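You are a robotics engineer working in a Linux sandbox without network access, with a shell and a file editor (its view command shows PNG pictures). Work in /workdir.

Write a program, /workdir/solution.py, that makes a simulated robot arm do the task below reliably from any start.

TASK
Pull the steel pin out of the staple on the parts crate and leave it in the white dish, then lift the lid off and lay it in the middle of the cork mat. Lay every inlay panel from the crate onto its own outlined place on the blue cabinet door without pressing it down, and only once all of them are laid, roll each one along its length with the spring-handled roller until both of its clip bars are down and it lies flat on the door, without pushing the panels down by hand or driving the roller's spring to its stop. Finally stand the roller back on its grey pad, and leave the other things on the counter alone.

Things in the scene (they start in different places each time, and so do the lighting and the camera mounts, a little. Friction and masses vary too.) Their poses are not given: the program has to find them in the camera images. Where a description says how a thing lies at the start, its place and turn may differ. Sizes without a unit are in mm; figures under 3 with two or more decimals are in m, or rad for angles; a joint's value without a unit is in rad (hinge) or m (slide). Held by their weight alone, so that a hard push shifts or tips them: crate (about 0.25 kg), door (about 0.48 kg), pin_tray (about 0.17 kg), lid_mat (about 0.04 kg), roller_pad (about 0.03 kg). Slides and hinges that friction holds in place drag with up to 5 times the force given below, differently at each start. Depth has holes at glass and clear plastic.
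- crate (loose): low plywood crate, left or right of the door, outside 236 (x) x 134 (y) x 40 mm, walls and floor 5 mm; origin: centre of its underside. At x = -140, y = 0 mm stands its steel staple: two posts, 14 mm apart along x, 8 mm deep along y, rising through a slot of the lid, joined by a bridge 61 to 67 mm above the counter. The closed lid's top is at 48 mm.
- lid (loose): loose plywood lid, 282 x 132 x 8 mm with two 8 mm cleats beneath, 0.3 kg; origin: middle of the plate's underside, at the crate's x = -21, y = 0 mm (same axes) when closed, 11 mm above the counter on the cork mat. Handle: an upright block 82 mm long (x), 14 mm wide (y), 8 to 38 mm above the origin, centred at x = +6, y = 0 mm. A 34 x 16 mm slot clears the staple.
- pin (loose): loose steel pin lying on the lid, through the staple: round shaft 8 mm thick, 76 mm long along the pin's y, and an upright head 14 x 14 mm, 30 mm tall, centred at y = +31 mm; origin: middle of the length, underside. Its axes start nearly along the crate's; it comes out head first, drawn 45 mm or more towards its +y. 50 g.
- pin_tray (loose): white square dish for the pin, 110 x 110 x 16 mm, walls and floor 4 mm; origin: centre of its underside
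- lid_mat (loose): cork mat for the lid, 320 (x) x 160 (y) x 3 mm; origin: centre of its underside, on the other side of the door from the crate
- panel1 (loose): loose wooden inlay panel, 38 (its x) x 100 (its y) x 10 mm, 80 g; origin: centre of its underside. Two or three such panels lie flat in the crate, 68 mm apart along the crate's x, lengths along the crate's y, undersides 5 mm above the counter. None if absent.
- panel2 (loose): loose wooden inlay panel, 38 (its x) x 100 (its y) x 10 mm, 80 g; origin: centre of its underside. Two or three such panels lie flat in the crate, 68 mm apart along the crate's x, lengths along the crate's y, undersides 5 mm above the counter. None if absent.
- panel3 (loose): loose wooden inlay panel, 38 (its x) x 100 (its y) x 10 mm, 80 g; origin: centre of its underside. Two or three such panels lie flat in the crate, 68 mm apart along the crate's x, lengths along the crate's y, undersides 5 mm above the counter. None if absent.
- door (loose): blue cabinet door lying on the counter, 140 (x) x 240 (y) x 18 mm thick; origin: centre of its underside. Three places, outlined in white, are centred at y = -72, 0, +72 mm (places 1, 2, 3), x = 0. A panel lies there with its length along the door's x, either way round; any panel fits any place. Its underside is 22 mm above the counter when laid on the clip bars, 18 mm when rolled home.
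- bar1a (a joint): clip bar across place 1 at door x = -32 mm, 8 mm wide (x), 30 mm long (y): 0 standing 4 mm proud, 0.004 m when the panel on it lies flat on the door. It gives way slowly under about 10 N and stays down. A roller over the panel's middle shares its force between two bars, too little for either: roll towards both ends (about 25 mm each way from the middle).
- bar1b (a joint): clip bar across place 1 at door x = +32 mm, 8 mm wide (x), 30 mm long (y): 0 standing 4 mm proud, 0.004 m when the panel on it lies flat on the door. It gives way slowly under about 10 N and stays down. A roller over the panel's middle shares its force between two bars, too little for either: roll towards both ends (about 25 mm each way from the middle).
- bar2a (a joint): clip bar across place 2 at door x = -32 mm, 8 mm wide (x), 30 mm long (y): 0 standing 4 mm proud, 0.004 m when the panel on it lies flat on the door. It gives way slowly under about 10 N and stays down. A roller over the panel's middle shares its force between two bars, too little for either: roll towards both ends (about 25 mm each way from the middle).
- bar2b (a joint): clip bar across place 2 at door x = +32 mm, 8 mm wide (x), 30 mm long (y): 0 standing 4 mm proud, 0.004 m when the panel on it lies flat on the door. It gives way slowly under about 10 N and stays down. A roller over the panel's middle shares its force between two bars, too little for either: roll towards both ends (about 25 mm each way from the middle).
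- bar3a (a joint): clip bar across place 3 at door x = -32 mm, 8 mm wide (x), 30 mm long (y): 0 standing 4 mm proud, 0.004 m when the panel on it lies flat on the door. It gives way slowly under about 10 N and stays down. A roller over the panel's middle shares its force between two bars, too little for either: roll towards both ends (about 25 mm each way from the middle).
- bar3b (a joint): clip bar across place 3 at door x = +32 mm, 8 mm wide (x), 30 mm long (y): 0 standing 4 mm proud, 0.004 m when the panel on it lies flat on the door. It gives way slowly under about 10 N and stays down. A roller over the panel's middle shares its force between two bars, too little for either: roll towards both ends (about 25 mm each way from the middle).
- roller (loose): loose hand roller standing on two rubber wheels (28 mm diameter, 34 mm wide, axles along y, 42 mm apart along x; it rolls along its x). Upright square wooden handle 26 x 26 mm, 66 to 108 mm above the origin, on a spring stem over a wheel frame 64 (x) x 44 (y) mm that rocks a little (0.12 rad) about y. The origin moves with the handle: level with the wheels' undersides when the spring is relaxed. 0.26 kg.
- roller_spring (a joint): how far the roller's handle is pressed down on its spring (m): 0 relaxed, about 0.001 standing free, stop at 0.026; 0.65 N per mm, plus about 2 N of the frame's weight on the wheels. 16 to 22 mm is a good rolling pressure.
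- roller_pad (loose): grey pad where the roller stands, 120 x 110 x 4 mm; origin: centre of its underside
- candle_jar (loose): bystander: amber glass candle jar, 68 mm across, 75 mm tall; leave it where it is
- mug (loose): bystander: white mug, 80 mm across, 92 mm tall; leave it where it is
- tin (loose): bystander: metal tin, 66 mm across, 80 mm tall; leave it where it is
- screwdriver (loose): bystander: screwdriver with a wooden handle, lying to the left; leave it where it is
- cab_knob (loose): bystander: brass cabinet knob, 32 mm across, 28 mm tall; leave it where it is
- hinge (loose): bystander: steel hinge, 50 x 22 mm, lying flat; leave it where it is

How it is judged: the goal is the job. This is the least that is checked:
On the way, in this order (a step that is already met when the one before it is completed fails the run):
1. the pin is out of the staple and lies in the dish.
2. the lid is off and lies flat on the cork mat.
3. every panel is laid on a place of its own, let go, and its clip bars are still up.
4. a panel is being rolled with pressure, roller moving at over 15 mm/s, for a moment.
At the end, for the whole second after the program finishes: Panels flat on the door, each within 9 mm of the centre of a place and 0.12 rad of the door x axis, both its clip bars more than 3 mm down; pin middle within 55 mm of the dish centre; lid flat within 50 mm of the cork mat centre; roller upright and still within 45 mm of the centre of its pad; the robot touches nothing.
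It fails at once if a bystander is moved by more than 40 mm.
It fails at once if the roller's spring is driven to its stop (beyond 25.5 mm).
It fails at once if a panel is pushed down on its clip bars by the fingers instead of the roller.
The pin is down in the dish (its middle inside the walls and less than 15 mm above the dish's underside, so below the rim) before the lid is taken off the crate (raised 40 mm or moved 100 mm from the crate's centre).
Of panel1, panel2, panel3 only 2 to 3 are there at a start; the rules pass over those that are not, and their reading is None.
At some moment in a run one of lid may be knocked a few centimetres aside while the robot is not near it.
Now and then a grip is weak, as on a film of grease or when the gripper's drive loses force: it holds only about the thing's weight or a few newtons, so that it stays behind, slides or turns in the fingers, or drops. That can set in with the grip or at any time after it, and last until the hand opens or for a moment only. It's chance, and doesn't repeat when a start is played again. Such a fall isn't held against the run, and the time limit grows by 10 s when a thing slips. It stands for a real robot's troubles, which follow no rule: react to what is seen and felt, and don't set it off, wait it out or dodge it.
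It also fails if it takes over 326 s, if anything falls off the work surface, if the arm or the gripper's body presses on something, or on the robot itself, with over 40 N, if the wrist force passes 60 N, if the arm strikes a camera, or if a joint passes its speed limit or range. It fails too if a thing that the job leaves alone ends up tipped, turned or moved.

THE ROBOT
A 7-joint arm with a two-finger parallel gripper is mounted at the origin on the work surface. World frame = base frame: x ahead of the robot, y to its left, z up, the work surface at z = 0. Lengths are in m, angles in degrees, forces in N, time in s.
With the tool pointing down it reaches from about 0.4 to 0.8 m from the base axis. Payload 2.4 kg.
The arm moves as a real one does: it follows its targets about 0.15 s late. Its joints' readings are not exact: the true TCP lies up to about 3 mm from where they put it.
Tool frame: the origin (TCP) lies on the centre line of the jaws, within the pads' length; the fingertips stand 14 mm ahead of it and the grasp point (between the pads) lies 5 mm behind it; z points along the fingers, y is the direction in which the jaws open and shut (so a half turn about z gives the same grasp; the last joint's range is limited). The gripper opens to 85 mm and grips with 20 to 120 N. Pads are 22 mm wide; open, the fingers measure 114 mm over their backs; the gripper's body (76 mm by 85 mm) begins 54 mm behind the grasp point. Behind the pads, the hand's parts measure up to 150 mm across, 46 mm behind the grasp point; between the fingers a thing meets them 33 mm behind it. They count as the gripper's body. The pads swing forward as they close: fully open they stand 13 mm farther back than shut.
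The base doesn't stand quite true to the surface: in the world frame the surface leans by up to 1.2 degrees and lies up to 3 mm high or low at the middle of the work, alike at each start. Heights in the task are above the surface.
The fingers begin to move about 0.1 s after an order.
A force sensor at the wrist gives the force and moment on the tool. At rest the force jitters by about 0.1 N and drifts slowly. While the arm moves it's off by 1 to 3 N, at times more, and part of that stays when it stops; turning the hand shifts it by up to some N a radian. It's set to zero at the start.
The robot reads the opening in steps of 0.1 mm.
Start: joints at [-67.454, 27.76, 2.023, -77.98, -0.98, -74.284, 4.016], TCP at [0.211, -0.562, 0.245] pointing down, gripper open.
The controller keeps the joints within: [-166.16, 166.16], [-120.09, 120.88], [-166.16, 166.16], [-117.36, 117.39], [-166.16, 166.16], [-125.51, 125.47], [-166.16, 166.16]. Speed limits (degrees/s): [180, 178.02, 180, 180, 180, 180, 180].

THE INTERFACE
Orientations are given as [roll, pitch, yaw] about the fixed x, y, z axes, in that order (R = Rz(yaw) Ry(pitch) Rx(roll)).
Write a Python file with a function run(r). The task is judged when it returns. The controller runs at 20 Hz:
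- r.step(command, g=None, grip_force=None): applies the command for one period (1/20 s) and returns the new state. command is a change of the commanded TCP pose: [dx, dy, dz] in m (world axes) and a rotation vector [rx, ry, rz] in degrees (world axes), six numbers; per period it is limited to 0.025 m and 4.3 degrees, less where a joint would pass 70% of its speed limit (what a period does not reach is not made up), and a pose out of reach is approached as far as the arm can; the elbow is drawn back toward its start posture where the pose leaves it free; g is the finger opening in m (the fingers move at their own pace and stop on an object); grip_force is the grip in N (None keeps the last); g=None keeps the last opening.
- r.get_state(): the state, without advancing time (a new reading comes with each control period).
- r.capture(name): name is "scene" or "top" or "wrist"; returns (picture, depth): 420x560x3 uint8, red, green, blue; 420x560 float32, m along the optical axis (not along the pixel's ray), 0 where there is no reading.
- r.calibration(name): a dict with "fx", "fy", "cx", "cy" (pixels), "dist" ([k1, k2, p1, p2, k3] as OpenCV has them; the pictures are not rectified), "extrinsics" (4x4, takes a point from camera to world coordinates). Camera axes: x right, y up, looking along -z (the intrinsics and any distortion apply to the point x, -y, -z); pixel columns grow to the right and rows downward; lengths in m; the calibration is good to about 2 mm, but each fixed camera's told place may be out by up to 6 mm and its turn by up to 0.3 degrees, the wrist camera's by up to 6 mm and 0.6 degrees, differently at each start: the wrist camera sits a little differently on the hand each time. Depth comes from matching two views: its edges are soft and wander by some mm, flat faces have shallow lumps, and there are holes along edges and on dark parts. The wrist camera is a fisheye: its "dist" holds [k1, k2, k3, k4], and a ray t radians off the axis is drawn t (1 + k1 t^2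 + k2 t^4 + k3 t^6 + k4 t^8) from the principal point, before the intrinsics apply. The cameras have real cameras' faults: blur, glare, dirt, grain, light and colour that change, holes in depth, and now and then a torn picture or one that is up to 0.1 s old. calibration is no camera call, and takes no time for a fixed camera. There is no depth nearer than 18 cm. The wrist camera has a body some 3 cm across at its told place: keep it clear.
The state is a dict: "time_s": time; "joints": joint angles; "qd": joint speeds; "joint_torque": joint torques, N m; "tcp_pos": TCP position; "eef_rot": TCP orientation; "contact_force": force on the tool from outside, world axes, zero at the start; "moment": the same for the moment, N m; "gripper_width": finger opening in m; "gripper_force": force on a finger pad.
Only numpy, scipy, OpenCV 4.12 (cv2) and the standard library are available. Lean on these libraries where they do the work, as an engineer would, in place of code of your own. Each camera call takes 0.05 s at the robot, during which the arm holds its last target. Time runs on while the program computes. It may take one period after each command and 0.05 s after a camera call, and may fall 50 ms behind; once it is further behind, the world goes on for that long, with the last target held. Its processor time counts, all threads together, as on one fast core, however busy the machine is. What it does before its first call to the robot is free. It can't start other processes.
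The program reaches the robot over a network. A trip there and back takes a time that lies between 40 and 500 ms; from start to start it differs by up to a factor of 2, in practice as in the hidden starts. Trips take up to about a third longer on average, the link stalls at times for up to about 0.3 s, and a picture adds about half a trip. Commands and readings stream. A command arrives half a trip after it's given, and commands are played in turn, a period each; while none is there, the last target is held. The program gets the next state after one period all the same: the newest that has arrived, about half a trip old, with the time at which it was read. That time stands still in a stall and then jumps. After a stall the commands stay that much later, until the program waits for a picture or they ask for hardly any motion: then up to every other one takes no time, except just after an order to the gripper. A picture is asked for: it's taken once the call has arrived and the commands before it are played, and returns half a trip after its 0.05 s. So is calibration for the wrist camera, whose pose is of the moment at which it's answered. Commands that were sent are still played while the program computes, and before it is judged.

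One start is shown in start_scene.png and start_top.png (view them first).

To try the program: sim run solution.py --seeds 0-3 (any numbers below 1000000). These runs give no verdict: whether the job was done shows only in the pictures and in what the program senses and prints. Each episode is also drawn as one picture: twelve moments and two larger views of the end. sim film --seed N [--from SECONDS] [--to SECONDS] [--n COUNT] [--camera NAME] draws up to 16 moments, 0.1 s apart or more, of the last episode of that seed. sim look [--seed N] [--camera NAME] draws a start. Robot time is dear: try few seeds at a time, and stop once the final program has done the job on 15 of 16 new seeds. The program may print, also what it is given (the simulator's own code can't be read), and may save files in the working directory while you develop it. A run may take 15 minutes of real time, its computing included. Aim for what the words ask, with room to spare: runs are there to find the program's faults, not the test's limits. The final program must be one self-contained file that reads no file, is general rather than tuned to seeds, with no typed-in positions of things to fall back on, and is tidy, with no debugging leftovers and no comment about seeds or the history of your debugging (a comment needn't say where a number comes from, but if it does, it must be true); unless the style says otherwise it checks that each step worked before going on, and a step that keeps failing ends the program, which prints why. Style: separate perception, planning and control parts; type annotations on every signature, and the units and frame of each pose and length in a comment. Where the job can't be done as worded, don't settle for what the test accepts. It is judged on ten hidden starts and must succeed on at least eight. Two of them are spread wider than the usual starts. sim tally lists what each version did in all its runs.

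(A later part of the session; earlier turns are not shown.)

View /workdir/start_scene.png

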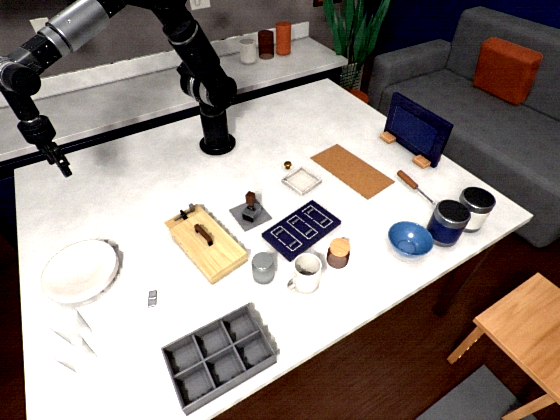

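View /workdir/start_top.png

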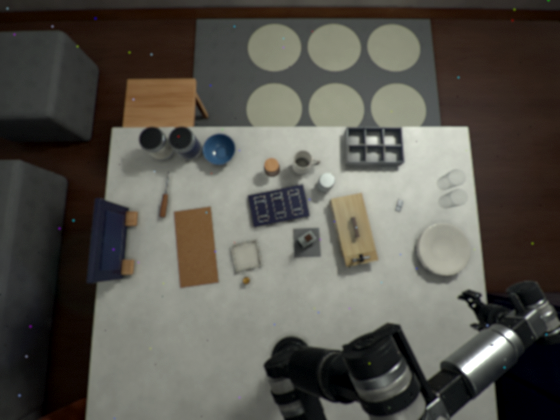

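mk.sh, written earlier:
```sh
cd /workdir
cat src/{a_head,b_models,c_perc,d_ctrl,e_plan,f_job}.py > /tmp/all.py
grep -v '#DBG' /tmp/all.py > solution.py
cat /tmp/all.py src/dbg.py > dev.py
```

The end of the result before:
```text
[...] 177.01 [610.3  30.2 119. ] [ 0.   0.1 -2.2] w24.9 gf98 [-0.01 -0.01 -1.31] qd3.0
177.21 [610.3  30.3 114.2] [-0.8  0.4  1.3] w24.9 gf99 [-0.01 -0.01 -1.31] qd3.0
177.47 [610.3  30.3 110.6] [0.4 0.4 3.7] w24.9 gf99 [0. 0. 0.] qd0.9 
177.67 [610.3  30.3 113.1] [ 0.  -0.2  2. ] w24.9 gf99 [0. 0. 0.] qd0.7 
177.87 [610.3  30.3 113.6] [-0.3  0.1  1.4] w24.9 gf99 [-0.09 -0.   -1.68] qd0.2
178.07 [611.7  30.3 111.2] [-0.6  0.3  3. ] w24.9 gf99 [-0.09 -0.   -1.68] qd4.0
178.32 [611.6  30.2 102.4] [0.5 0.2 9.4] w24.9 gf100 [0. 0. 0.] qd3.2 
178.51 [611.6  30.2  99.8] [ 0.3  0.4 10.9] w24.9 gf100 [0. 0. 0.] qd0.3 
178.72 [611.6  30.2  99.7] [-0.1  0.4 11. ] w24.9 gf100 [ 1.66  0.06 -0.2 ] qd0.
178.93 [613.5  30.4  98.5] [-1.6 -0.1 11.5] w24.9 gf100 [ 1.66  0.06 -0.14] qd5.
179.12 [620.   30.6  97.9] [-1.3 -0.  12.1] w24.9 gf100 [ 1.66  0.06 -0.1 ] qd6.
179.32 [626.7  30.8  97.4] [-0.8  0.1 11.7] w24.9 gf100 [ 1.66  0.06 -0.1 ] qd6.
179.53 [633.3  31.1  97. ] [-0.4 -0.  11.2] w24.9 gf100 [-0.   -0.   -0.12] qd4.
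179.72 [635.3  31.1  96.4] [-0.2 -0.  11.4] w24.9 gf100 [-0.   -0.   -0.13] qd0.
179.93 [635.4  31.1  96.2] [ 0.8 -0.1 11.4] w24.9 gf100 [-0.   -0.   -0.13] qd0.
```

```bash
cd /workdir; python3 - <<'E'
from ed import *
span(j,"    def roll(self","    def proud_panels",'''    def roll(self, panel: Pose, dwell: float) -> bool:
        """Roll a panel to both its ends with the held roller, staying at each for `dwell` (s) or more.
        Each end is visited twice: while the other is up, the panel's tip meets the door too early.
        Returns False if the roller slipped."""
        arm, grasp = self.arm, self.held[1]
        flat = onto(self.layout.door, panel @ pose(yaw=np.pi / 2), DOOR_TOP + PANEL_THICK)
        home = nearest_turn(flat @ grasp.hand, arm.target)
        proud = float(np.clip(relative(flat, panel)[2, 3] + PANEL_THICK, 0, BAR_PROUD))
        if self.travel(home @ pose(z=proud + 0.012)):
            hanging = float(arm.hold(0.15)[2])
            touch = arm.feel(home @ pose(z=-0.012), 3.5, 0.005)
            press = Press(arm, home, hanging)
            self.say(f'roll touch {touch is not None} squeeze {press.squeeze()*1000:.1f} surface {press.surface()*1000:.1f} proud {proud*1000:.1f}') #DBG
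            if touch is not None and -0.003 < press.surface() < proud + 0.003:
                press.start(max(proud, press.surface()))
                if all(press.roll_to(end) and press.dwell(dwell) for end in (STROKE, -STROKE) * 2):
                    arm.move(home @ pose(0, press.along, BAR_PROUD), NEAR)
                    return True
            self.say("the roller has slid in the fingers")
            if not self.slipped():
                self.regrip(home @ pose(0, press.along, proud / 2 - SPRING_FREE))
            if self.slipped():
                self.release()
        if self.held is None:
            self.layout.roller = onto(self.layout.counter, self.let_go, DOOR_TOP)
        return False

    def regrip(self, standing: Pose) -> None:
        """Grip the roller afresh where it stands between the fingers; `standing` is the hand's pose for it."""
        arm, grasp = self.arm, self.held[1]
        arm.move(standing, ROLL_SPEED) if False else None
        arm.fingers(grasp.width + 0.004)
        arm.move(standing, NEAR)
        arm.fingers(0.0, grasp.force)

''')
sub(j,"        arm.move(standing, ROLL_SPEED) if False else None\n","")
span(j,"    def roller_lost","    def roll(self","")
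sub(j,'''                if self.held is None:
                    self.take_roller()
                self.roll(panel, 0.6 + attempt)
''','''                for _ in range(2):
                    if self.held is None:
                        self.take_roller()
                    if self.roll(panel, 0.6 + attempt):
                        break
''')
sub(j,"STROKE = 0.025","STROKE = 0.024")
sub(c,'''    def start(self) -> None:
        """Press down as far as is safe with both clip bars still up."""
        self.depth = SQUEEZE - BAR_PROUD
''','''    def start(self, proud: float) -> None:
        """Press down on the middle of a panel that stands `proud` (m) of the door."""
        self.depth = SQUEEZE - proud
''')
sub(c,"> 0.014\n","> 0.0155\n")
sub(j,"sorted((-1.45, 0.0, 1.45), reverse=strain(arm.target) > 1.2 and yaw_of(arm.target) > 0)","(-1.45, 0.0, 1.45)")
sub(j,"grasp.hand[2, 3] + 0.004\n","grasp.hand[2, 3] + 0.005\n")
sub(j,"clear - 0.013","clear - 0.014")
E
bash mk.sh; sed -n '/^# Control/,$p' solution.py
```

```text
# Control
# ======================================================================================

PERIOD = 0.05                               # s
TOOL_IN_HAND = rigid(Rotation.from_rotvec([np.pi, 0, 0]), np.array([0, 0, 0.014]))
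HAND_IN_TOOL = np.linalg.inv(TOOL_IN_HAND)
FAST, NEAR = 0.35, 0.08                     # m/s: with an empty hand, and close to things
ACCELERATION = 0.9                          # m/s^2
TURN_RATE = 1.3                             # rad/s
SPRING_RATE, FRAME_WEIGHT = 650.0, 2.0      # N/m and N: the roller's spring, and its frame on the wheels
SQUEEZE = 0.0205                            # m: the spring's compression while rolling
DEEPEST = 0.0215                            # m: the most it is ever asked for on a panel that lies flat
ROLL_SPEED = 0.035                          # m/s
SERVO_LAG = 0.30                            # s from the last command until the arm is at rest


def angles_of(hand: Pose) -> Array:
    """Roll, pitch and yaw (rad), the yaw within a half turn of the hand's bearing from the base,
    so that a path between two such sets never takes the last joint through its stop."""
    angles = Rotation.from_matrix(hand[:3, :3]).as_euler("xyz")
    bearing = np.arctan2(hand[1, 3], hand[0, 3])
    angles[2] = bearing + wrap(angles[2] - bearing)
    return angles


class Arm:
    """Streams straight moves of the hand frame, works the gripper and reads the wrist force."""

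    def __init__(self, robot: Any) -> None:
        self.robot = robot
        self.state: dict[str, Any] = robot.get_state()
        self.target: Pose = self.hand()     # where the commands sent so far take the hand
        self.trip = 0.1                     # s there and back over the network, as last measured

    def hand(self) -> Pose:
        """The hand's pose by the joints' readings."""
        tool = rigid(Rotation.from_euler("xyz", self.state["eef_rot"], degrees=True), self.state["tcp_pos"])
        return tool @ HAND_IN_TOOL

    def time(self) -> float:
        """Time of the latest reading (s)."""
        return float(self.state["time_s"])

    def force(self) -> Array:
        """Force on the hand from outside (N, world axes), with the sensor's drifting offset."""
        return np.asarray(self.state["contact_force"], float)

    def width(self) -> float:
        """Opening of the fingers (m)."""
        return float(self.state["gripper_width"])

    def step(self, goal: Pose) -> None:
        """Command the hand to `goal`, one period's travel away."""
        start, end = self.target @ TOOL_IN_HAND, goal @ TOOL_IN_HAND
        turn = Rotation.from_matrix(end[:3, :3] @ start[:3, :3].T).as_rotvec(degrees=True)
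        self.state = self.robot.step([*(end[:3, 3] - start[:3, 3]), *turn])
        self.target = goal

    def hold(self, seconds: float) -> Array:
        """Stay put until the readings are this much newer; returns their mean force (N, world axes)."""
        until, forces = self.time() + seconds - 0.01, []
        while self.time() < until:
            self.step(self.target)
            forces.append(self.force())
        return np.mean(forces, axis=0)

    def move(self, goal: Pose, speed: float = FAST, stop: Callable[[], bool] | None = None) -> bool:
        """Stream a straight move at up to `speed` (m/s). Returns False if `stop` cut it short."""
        start, first = self.target[:3, 3], angles_of(self.target)
        shift, turn = goal[:3, 3] - start, angles_of(goal) - first
        length, angle = np.linalg.norm(shift), np.linalg.norm(turn)
        cruise = max(length / speed, angle / TURN_RATE, PERIOD)
        ramp = max(length / cruise / ACCELERATION, 0.3 * angle / cruise / TURN_RATE, PERIOD)
        shares = np.convolve(np.ones(int(np.ceil(cruise / PERIOD))), np.ones(int(np.ceil(ramp / PERIOD))))
        for done in np.cumsum(shares) / shares.sum():
            self.step(rigid(Rotation.from_euler("xyz", first + done * turn), start + done * shift))
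            if stop is not None and stop():
                return False
        return True

    def settle(self, stop: Callable[[], bool] | None = None) -> bool:
        """Wait until all commands are played and the arm rests. Returns False if `stop` came true."""
        asked = self.time()
        self.robot.calibration("wrist")     # answered only after the commands before it
        self.state = self.robot.get_state()
        played = self.time()
        self.trip += 0.3 * (played - asked - self.trip)
        moving = True
        while self.time() < played + SERVO_LAG or (moving and self.time() < played + 1):
            if stop is not None and stop():
                return False
            before = self.hand()
            self.step(self.target)
            moving = np.abs(self.hand() - before).max() > 0.0004
        return True

    def trim(self, goal: Pose) -> None:
        """Come to rest in free space and make up whatever the arm fell short of `goal` by."""
        for _ in range(3):
            self.settle()
            self.target = self.hand()
            if np.linalg.norm(self.target[:3, 3] - goal[:3, 3]) < 0.002 and lean(self.target, goal) < 0.02:
                return
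            self.move(goal, NEAR)
        self.settle()
        self.target = self.hand()

    def feel(self, goal: Pose, limit: float, overrun: float) -> Pose | None:
        """Move from rest towards `goal` until something resists with `limit` (N), so slowly that the
        network's delay lets the hand run on by about `overrun` (m). Returns the hand's pose at that
        touch, to which it has gone back, or None if the way was free."""
        speed = overrun / (self.trip + 2 * PERIOD)
        ahead = goal[:3, 3] - self.target[:3, 3]
        ahead /= np.linalg.norm(ahead) + 1e-9
        offset = self.hold(2 * PERIOD)

        def resisted() -> bool:
            return bool((offset - self.force()) @ ahead > limit)

        if self.move(goal, speed, resisted) and self.settle(resisted):
            return None
        touch = self.hand()
        self.move(touch, FAST)
        self.settle()
        return touch

    def preset(self, width: float, force: float = 40.0) -> None:
        """Order an opening (m) and a grip force (N) without waiting for the fingers."""
        self.state = self.robot.step([0.0] * 6, g=width, grip_force=force)

    def fingers(self, width: float, force: float = 40.0) -> float:
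        """Order an opening (m) and a grip force (N) and wait for the fingers. Returns the opening (m)."""
        self.preset(width, force)
        self.settle()
        for _ in range(20):
            before = self.width()
            self.hold(2 * PERIOD)
            if abs(self.width() - before) < 0.0003:
                break
        return self.width()


class Press:
    """Keeps the held roller's spring at a set compression, by the wrist force, as the panel under it sinks."""

    def __init__(self, arm: Arm, home: Pose, hanging: float) -> None:
        """`home` is the hand when the wheels just touch the middle of the panel lying flat on the door;
        `hanging` is the vertical force reading (N) while the roller hangs free."""
        self.arm, self.home, self.hanging = arm, home, hanging
        self.along = 0.0                    # m from the panel's middle, along the hand's y
        self.depth = -float(relative(home, arm.target)[2, 3])   # m of the commanded hand below `home`

    def squeeze(self) -> float:
        """The spring's compression (m)."""
        return float(self.arm.force()[2] - self.hanging - FRAME_WEIGHT) / SPRING_RATE

    def surface(self) -> float:
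        """How far the panel under the wheels is above lying flat (m)."""
        return float(relative(self.home, self.arm.hand())[2, 3]) + self.squeeze()

    def firm(self) -> bool:
        """Whether the roller presses about as hard as it should."""
        return self.squeeze() > 0.0155

    def step(self, along: float) -> None:
        """One period: roll to `along` (m) and correct the pressure."""
        gain = 0.4 * PERIOD / (self.arm.trip + SERVO_LAG)
        self.along, self.depth = along, min(self.depth + gain * (SQUEEZE - self.squeeze()), DEEPEST)
        self.arm.step(self.home @ pose(0, along, -self.depth))

    def start(self, proud: float) -> None:
        """Press down on the middle of a panel that stands `proud` (m) of the door."""
        self.depth = SQUEEZE - proud
        self.arm.move(self.home @ pose(z=-self.depth), ROLL_SPEED)
        self.arm.settle()

    def roll_to(self, along: float) -> bool:
        """Roll to `along` (m). False if the pressure is lost."""
        count = int(np.ceil(abs(along - self.along) / ROLL_SPEED / PERIOD))
        for waypoint in np.linspace(self.along, along, count + 1)[1:]:
            self.step(waypoint)
            if not self.firm():
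                return False
        return True

    def dwell(self, least: float) -> bool:
        """Stay for `least` seconds or more, until the panel stops sinking. False if the pressure is lost."""
        heights: list[float] = []
        while len(heights) * PERIOD < least + 3.0 and self.firm():
            self.step(self.along)
            heights.append(self.surface())
            if len(heights) * PERIOD > least and np.mean(heights[-12:-6]) - np.mean(heights[-6:]) < 0.0001:
                break
        return self.firm()


class Cameras:
    """Takes views, and keeps the wrist camera's place on the hand."""

    def __init__(self, arm: Arm) -> None:
        self.arm = arm
        calibration = arm.robot.calibration("wrist")
        self.lens = Lens(calibration, fisheye=True)
        self.mount: Pose = relative(arm.hand(), np.asarray(calibration["extrinsics"]))  # camera in the hand frame

    def fixed(self, name: str) -> View:
        """A view from a fixed camera, averaged over a few pictures."""
        calibration = self.arm.robot.calibration(name)
        depths = [self.arm.robot.capture(name)[1] for _ in range(3)]
        return View(Lens(calibration, fisheye=False), depths, np.asarray(calibration["extrinsics"]), 0.8)

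    def wrist(self) -> View:
        """A view from the wrist camera; the arm must be at rest."""
        depth = self.arm.robot.capture("wrist")[1]
        self.arm.state = self.arm.robot.get_state()
        return View(self.lens, [fill_shadows(depth, float(self.lens.focal[0]))], self.arm.hand() @ self.mount, 0.7)


# ======================================================================================
# Planning
# ======================================================================================

HAND_RADIUS = 0.060                         # m about the hand's axis, at the open fingers
NEAREST = 0.41                              # m from the base axis: the closest the hand comes, pointing down
WRIST_RANGE = 2.2                           # rad between the hand's yaw and its bearing from the base


@dataclass(frozen=True)
class Grasp:
    """How a thing is held."""
    hand: Pose                              # the hand in the thing's frame
    width: float                            # m between the pads when it is held
    opening: float                          # m between the pads on the way in and out
    force: float                            # N
    radius: float                           # m about the hand's axis that the thing takes up
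    slack: float                            # m by which it can slide down and still be held
    speed: float                            # m/s at which it is carried

    def turned(self) -> Grasp:
        """The same grasp with the jaws swapped."""
        return replace(self, hand=self.hand @ pose(yaw=np.pi))


PIN_GRASP = Grasp(pose(0, PIN_HEAD_Y, 0.008, np.pi / 2),
                  width=0.014, opening=0.032, force=40.0, radius=0.070, slack=0.018, speed=0.25)
LID_GRASP = Grasp(pose(0.003, 0, 0.012),
                  width=0.014, opening=0.040, force=50.0, radius=0.160, slack=0.024, speed=0.25)
PANEL_GRASP = Grasp(pose(0, 0, 0.001, np.pi / 2),
                    width=PANEL_WIDTH, opening=0.047, force=40.0, radius=0.055, slack=0.007, speed=0.20)
ROLLER_GRASP = Grasp(pose(0, 0, 0.073, np.pi / 2),
                     width=0.026, opening=0.050, force=100.0, radius=0.040, slack=0.008, speed=0.12)


def pin_grasps(shape: Shape) -> list[Grasp]:
    """Grasps on the pin, upright or on its side, in order of preference: by the head, then by the shaft."""
    by_shaft = [replace(PIN_GRASP, hand=pose(0, along, 0.001, np.pi / 2), width=0.008, opening=0.024, slack=0.012)
                for along in (0.008, -0.015)]
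    if shape is PIN:
        return [PIN_GRASP, replace(PIN_GRASP, hand=pose(0, PIN_HEAD_Y, 0.012), slack=0.014), *by_shaft]
    head = pose(*shape[0].centre, 0.002, np.pi / 2)
    return [replace(PIN_GRASP, hand=head, width=0.030, opening=0.044, slack=0.012), *by_shaft]


def panel_grasps() -> list[Grasp]:
    """Grasps across a panel in order of preference, from its middle outwards."""
    return [replace(PANEL_GRASP, hand=pose(y=along) @ PANEL_GRASP.hand, opening=opening, radius=0.055 + abs(along))
            for along in (0.0, 0.012, -0.012, 0.024, -0.024) for opening in (0.047, 0.043)]


def clearest(view: View, thing: Pose, grasps: Sequence[Grasp]) -> Grasp:
    """The first of the grasps whose fingers and knuckles come down on nothing, or else on least."""
    points = view.sample(2)

    def hits(grasp: Grasp) -> int:
        local = into(thing @ grasp.hand, points)
        x, y, z = np.abs(local[:, 0]), np.abs(local[:, 1]), local[:, 2]
        fingers = (z > 0.003) & (x < 0.013) & (y > grasp.width / 2 + 0.003) & (y < grasp.opening / 2 + 0.013)
        knuckles = (z > 0.040) & (x < 0.020) & (y < grasp.opening / 2 + 0.033) | (z > 0.066) & (x < 0.045) & (y < 0.075)
        return max(8, int(np.sum(fingers | knuckles)))

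    return min(grasps, key=hits)


def strain(hand: Pose) -> float:
    """How far the last joint is from the middle of its range at this hand pose (rad)."""
    return abs(wrap(yaw_of(hand) - np.arctan2(hand[1, 3], hand[0, 3])))


def easiest(frame: Pose, sides: int = 2) -> Pose:
    """Among a frame's equal turns about its z, the one that strains the last joint least."""
    return min((frame @ pose(yaw=2 * np.pi * k / sides) for k in range(sides)), key=strain)


def nearest_turn(hand: Pose, present: Pose) -> Pose:
    """The hand pose or its half turn, whichever is nearer the present one and within the wrist's range."""
    return min((hand, hand @ pose(yaw=np.pi)),
               key=lambda option: (strain(option) > WRIST_RANGE, abs(angles_of(option)[2] - angles_of(present)[2])))


def plan_transfer(thing: Pose, grasp: Grasp, goal: Pose, sides: int) -> tuple[Grasp, Pose]:
    """Which way round to grasp a thing, and which of the goal's equal turns to put it down in."""
    def cost(option: tuple[Grasp, Pose]) -> float:
        start, end = thing @ option[0].hand, option[1] @ option[0].hand
        turn = abs(angles_of(end)[2] - angles_of(start)[2])
        cramped = max(0.0, NEAREST + 0.02 - float(np.hypot(*end[:2, 3])))
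< truncated lines 306-588 >
...Pose, staple: Pose) -> bool:
        """Draw the held pin along its length until its tail is clear of the staple, if it is in it."""
        across, along = relative(pin, staple)[:2, 3]
        if abs(across) > 0.025 or along < -0.055:
            return True
        start = self.arm.target @ pose(z=0.002)
        self.arm.move(start, NEAR)
        drawn = start.copy()
        drawn[:3, 3] += pin[:3, 1] * (along + 0.055)
        if self.arm.feel(drawn, 10.0, 0.007) is None and not self.slipped():
            return self.lift_free(0.012, 3.5)
        self.say("the pin did not come out")
        self.release()
        return False

    def pin_in_dish(self) -> bool:
        """Update the dish's pose and say whether the pin lies in it."""
        view, self.layout.dish = self.sight("dish", DISH, easiest(self.layout.dish, 4), 0.25, np.pi / 2)
        return lies_in_dish(view, self.layout.dish)

    def stow_pin(self, closed: bool) -> None:
        """See to it that the pin lies in the dish; `closed` says that the lid is still on the crate."""
        layout = self.layout
        for attempt in range(TRIES + 1):
            if (attempt == 0 or apart(self.let_go, layout.dish) < 0.2) and self.pin_in_dish():
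                return self.say("the pin lies in the dish")
            if attempt == TRIES:
                raise StepFailed("the pin could not be brought to the dish")
            at_crate = attempt == 0 or apart(self.let_go, layout.crate @ pose(STAPLE_X - CRATE_X)) < 0.11
            if closed and at_crate and (found := self.find_pin_at_staple()) is not None:
                (view, pin, staple), shape = found, PIN
            else:
                (view, pin, shape), staple = self.find_loose_pin(), None
            grasp = clearest(view, pin, pin_grasps(shape))
            middle = pose(-shape[0].centre[0], -0.004)
            grasp, goal = plan_transfer(pin, grasp, layout.dish @ pose(z=DISH_FLOOR), 4)
            if self.take(shape, pin, grasp) and (staple is None or self.draw_pin(pin, staple)):
                self.put(goal @ middle, 1.5, 0.002)

    # ---- Lid --------------------------------------------------------------------------

    def lay_lid(self) -> None:
        """See to it that the lid lies flat in the middle of the mat."""
        layout = self.layout
        for attempt in range(TRIES + 1):
            view, counter = self.find_lid([layout.lid, layout.mat, layout.crate, layout.door])
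            if apart(layout.lid, layout.mat) < 0.12:
                mat = locate(view, MAT, onto(counter, layout.mat), 0.05, 0.5)
                layout.mat = mat.pose if mat.score > 0.25 else onto(counter, layout.mat)
                offset = relative(layout.mat, layout.lid)
                if (np.hypot(*offset[:2, 3]) < 0.015 and abs(offset[2, 3] - LID_ON_MAT) < 0.003
                        and lean(layout.mat, layout.lid) < 0.025 and abs(wrap(yaw_of(offset), np.pi)) < 0.15):
                    return self.say("the lid lies on the mat")
            if attempt == TRIES:
                raise StepFailed("the lid could not be laid on the mat")
            grasp, goal = plan_transfer(layout.lid, LID_GRASP, layout.mat @ pose(z=LID_ON_MAT), 2)
            if self.take(LID, layout.lid, grasp) and self.lift_free(0.032, 12.0):
                self.put(goal, 2.5, 0.002)
            layout.lid = onto(layout.counter, self.let_go @ np.linalg.inv(grasp.hand), LID_CLOSED)

    # ---- Panels -----------------------------------------------------------------------

    def places(self) -> list[Pose]:
        """A panel's pose on the clip bars of each place."""
        return [self.layout.door @ pose(0, y, DOOR_TOP + BAR_PROUD, np.pi / 2) for y in PLACE_YS]

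    def look_at_door(self) -> tuple[View, list[Pose]]:
        """Update the door's pose; returns the view and the panels on or beside the door."""
        for attempt in range(TRIES):
            view, counter = self.look(self.layout.door, DOOR_TOP, 0.27 + 0.02 * attempt)
            door = locate(view, DOOR, onto(counter, self.layout.door), 0.03, 0.3)
            if door.score > 0.45:
                self.layout.door = door.pose
                found = find_plates(view, PANEL, 0.5)
                return view, [match.pose for match in found if apart(match.pose, door.pose) < 0.16]
        raise StepFailed("the wrist camera does not find the door")

    def in_place(self, panel: Pose, room: float) -> bool:
        """Whether a panel lies on a place, within `room` (m) of its centre and about as well in turn."""
        offsets = [relative(place, panel) for place in self.places()]
        return any(np.hypot(*offset[:2, 3]) < room and abs(wrap(yaw_of(offset), np.pi)) < 13 * room
                   and offset[2, 3] < 0.002 for offset in offsets)

    def look_in_crate(self, distance: float) -> tuple[View, list[Pose]]:
        """Update the crate's pose; returns the view and the panels in it."""
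        view, counter = self.look(self.layout.crate @ pose(yaw=np.pi / 2), 0.015, distance)
        crate = locate(view, CRATE, onto(counter, self.layout.crate), 0.05, 0.5)
        if crate.score > 0.4:
            self.layout.crate = crate.pose
        found = find_plates(view, PANEL, 0.5)
        return view, [match.pose for match in found if apart(match.pose, self.layout.crate) < 0.14]

    def find_stray_panels(self) -> tuple[View, list[Pose]]:
        """Look for a fallen panel where the hand last let go, then between the crate and the door."""
        between = self.layout.door.copy()
        between[:3, 3] = (self.layout.door[:3, 3] + self.layout.crate[:3, 3]) / 2
        for spot in (self.let_go, between, between @ pose(yaw=np.pi / 2), self.layout.door @ pose(yaw=np.pi / 2)):
            view, _ = self.look(spot, 0.02, 0.34)
            strays = [match.pose for match in find_plates(view, PANEL, 0.45) if not self.in_place(match.pose, 0.0075)]
            if strays:
                return view, strays
        raise StepFailed("a panel is nowhere to be seen")

    def sort_panels(self, room: float) -> tuple[View, list[Pose], list[Pose]]:
        """A view of the door, the panels within `room` (m) of a place, and the other panels near it."""
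        view, panels = self.look_at_door()
        return (view, [panel for panel in panels if self.in_place(panel, room)],
                [panel for panel in panels if not self.in_place(panel, room)])

    def move_panel(self, view: View, panel: Pose, laid: Sequence[Pose]) -> None:
        """Take a panel that the view shows to a free place."""
        layout = self.layout
        if apart(panel, view.camera) > 0.11 or lean(panel, layout.counter) > 0.05:
            view, _ = self.look(panel @ pose(yaw=np.pi / 2), self.level(panel), 0.27)
            panel = align(view, PANEL, seat(view, PANEL[0], panel)).pose
        free = [place for place in self.places() if all(apart(place, other) > 0.03 for other in laid)]
        if apart(panel, layout.door) < 0.14:
            place = min(free, key=lambda place: apart(place, panel))
        else:
            place = max(free, key=lambda place: apart(place, layout.crate))
        grasp, goal = plan_transfer(panel, clearest(view, panel, panel_grasps()), place, 2)
        if self.take(PANEL, panel, grasp):
            self.put(goal, 1.5, 0.0009)

    def lay_panels(self) -> list[Pose]:
        """Lay every panel on a place of its own. Returns their poses there."""
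        count = FEWEST_PANELS
        laid: list[Pose] = []
        loose: list[Pose] = []
        for _ in range(len(PLACE_YS) + 2 * TRIES):
            for distance in (0.28, 0.32):
                if not loose and len(laid) < len(PLACE_YS):
                    view, loose = self.look_in_crate(distance)
                    count = min(len(PLACE_YS), max(count, len(laid) + len(loose)))
            if not loose and len(laid) >= count:
                self.say(f"all {count} panels are laid")
                return laid
            if not loose:
                view, loose = self.find_stray_panels()
            self.move_panel(view, max(loose, key=lambda panel: round(self.level(panel) / 0.005)), laid)
            view, laid, loose = self.sort_panels(0.0045)
        raise StepFailed("the panels could not all be laid")

    # ---- Roller -----------------------------------------------------------------------

    def find_roller(self) -> tuple[View, Pose]:
        """Update the pose of the standing roller; returns the view and the counter in it."""
        layout = self.layout
        spot = layout.roller
        for attempt in range(TRIES):
            view, counter = self.look(easiest(spot, 4), self.level(spot) + ROLLER_TOP, 0.22 + 0.03 * attempt)
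            found = [match.pose for match in find_plates(view, ROLLER, 0.35) if lean(match.pose, counter) < 0.3]
            if found:
                spot = found[0]
                if lean(spot, counter) < 0.06:
                    top = spot @ pose(z=ROLLER_TOP)
                    spot = onto(counter, top, relative(counter, top)[2, 3] - ROLLER_TOP)
                match = locate(view, ROLLER, spot, 0.006, np.pi)
                if match.score > 0.4 and apart(match.pose, view.camera) < 0.07:
                    layout.roller = match.pose
                    return view, counter
        raise StepFailed("the roller is not seen standing")

    def take_roller(self, seen: bool = False) -> None:
        """Grip the roller by its handle, wherever it stands; `seen` says that it has just been looked at."""
        for attempt in range(TRIES):
            if attempt or not seen:
                self.find_roller()
            grasp, _ = plan_transfer(self.layout.roller, ROLLER_GRASP, self.layout.door, 2)
            if self.take(ROLLER, self.layout.roller, grasp):
                return
        raise StepFailed("the roller could not be gripped")

    def roll(self, panel: Pose, dwell: float) -> bool:
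        """Roll a panel to both its ends with the held roller, staying at each for `dwell` (s) or more.
        Each end is visited twice: while the other is up, the panel's tip meets the door too early.
        Returns False if the roller slipped."""
        arm, grasp = self.arm, self.held[1]
        flat = onto(self.layout.door, panel @ pose(yaw=np.pi / 2), DOOR_TOP + PANEL_THICK)
        home = nearest_turn(flat @ grasp.hand, arm.target)
        proud = float(np.clip(relative(flat, panel)[2, 3] + PANEL_THICK, 0, BAR_PROUD))
        if self.travel(home @ pose(z=proud + 0.012)):
            hanging = float(arm.hold(0.15)[2])
            touch = arm.feel(home @ pose(z=-0.012), 3.5, 0.005)
            press = Press(arm, home, hanging)
            if touch is not None and -0.003 < press.surface() < proud + 0.003:
                press.start(max(proud, press.surface()))
                if all(press.roll_to(end) and press.dwell(dwell) for end in (STROKE, -STROKE) * 2):
                    arm.move(home @ pose(0, press.along, BAR_PROUD), NEAR)
                    return True
            self.say("the roller has slid in the fingers")
            if not self.slipped():
                self.regrip(home @ pose(0, press.along, proud / 2 - SPRING_FREE))
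            if self.slipped():
                self.release()
        if self.held is None:
            self.layout.roller = onto(self.layout.counter, self.let_go, DOOR_TOP)
        return False

    def regrip(self, standing: Pose) -> None:
        """Grip the roller afresh where it stands between the fingers; `standing` is the hand's pose for it."""
        arm, grasp = self.arm, self.held[1]
        arm.fingers(grasp.width + 0.004)
        arm.move(standing, NEAR)
        arm.fingers(0.0, grasp.force)

    def proud_panels(self, count: int) -> list[Pose]:
        """The panels that do not yet lie flat on the door; any that was pushed off its place is laid again."""
        for _ in range(TRIES):
            view, laid, loose = self.sort_panels(0.0075)
            if len(laid) >= count:
                gaps = [gap_under(view, self.layout.door, panel) for panel in laid]
                return [panel for panel, gap in zip(laid, gaps) if max(gap) > 0.0006]
            self.say("a panel is no longer on its place")
            if not loose:
                view, loose = self.find_stray_panels()
            self.move_panel(view, loose[0], laid)
        raise StepFailed("a panel could not be brought back to its place")

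    def roll_panels(self, panels: list[Pose]) -> None:
        """Roll the laid panels until each lies flat, and stand the roller back on its pad."""
        layout, proud = self.layout, panels
        view, counter = self.find_roller()
        pad = locate(view, PAD, onto(counter, layout.pad), 0.05, np.pi)
        if pad.score < 0.3:
            raise StepFailed("the roller's pad is not seen")
        layout.pad = pad.pose
        self.take_roller(seen=True)
        for attempt in range(TRIES):
            for panel in sorted(proud, key=lambda panel: relative(layout.door, panel)[1, 3]):
                for _ in range(2):
                    if self.held is None:
                        self.take_roller()
                    if self.roll(panel, 0.6 + attempt):
                        break
            self.park_roller()
            proud = self.proud_panels(len(panels))
            if not proud:
                return self.say("every panel lies flat")
        raise StepFailed("a panel stays proud of the door")

    def park_roller(self) -> None:
        """See to it that the roller stands in the middle of its pad."""
        layout = self.layout
        for _ in range(TRIES):
            if self.held is None:
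                self.take_roller()
            grasp = self.held[1]
            goal = onto(layout.pad, self.arm.target @ np.linalg.inv(grasp.hand), PAD_TOP)
            goal[:3, 3] = (layout.pad @ pose(z=PAD_TOP))[:3, 3]
            self.put(goal @ pose(z=-0.002), 2.8, 0.005)
            layout.roller = onto(layout.counter, self.let_go, PAD_TOP)
            _, counter = self.find_roller()
            if apart(layout.roller, layout.pad) < 0.02 and lean(layout.roller, counter) < 0.06:
                return self.say("the roller stands on its pad")
        raise StepFailed("the roller could not be stood on its pad")

    # ---- All of it --------------------------------------------------------------------

    def do(self) -> None:
        """The whole task, in order."""
        self.calibrate()
        _, self.layout.mat = self.sight("mat", MAT, self.layout.mat, 0.32, 0.6, np.pi / 2)
        self.stow_pin(closed=True)
        self.lay_lid()
        self.roll_panels(self.lay_panels())
        self.stow_pin(closed=False)         # either may have been knocked since
        self.lay_lid()


def run(r: Any) -> None:
    """Do the task with the robot `r`; print why if it cannot be finished."""
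    try:
        Job(r).do()
        print("Done.")
    except StepFailed as failure:
        print(f"Stopped: {failure}.")
```

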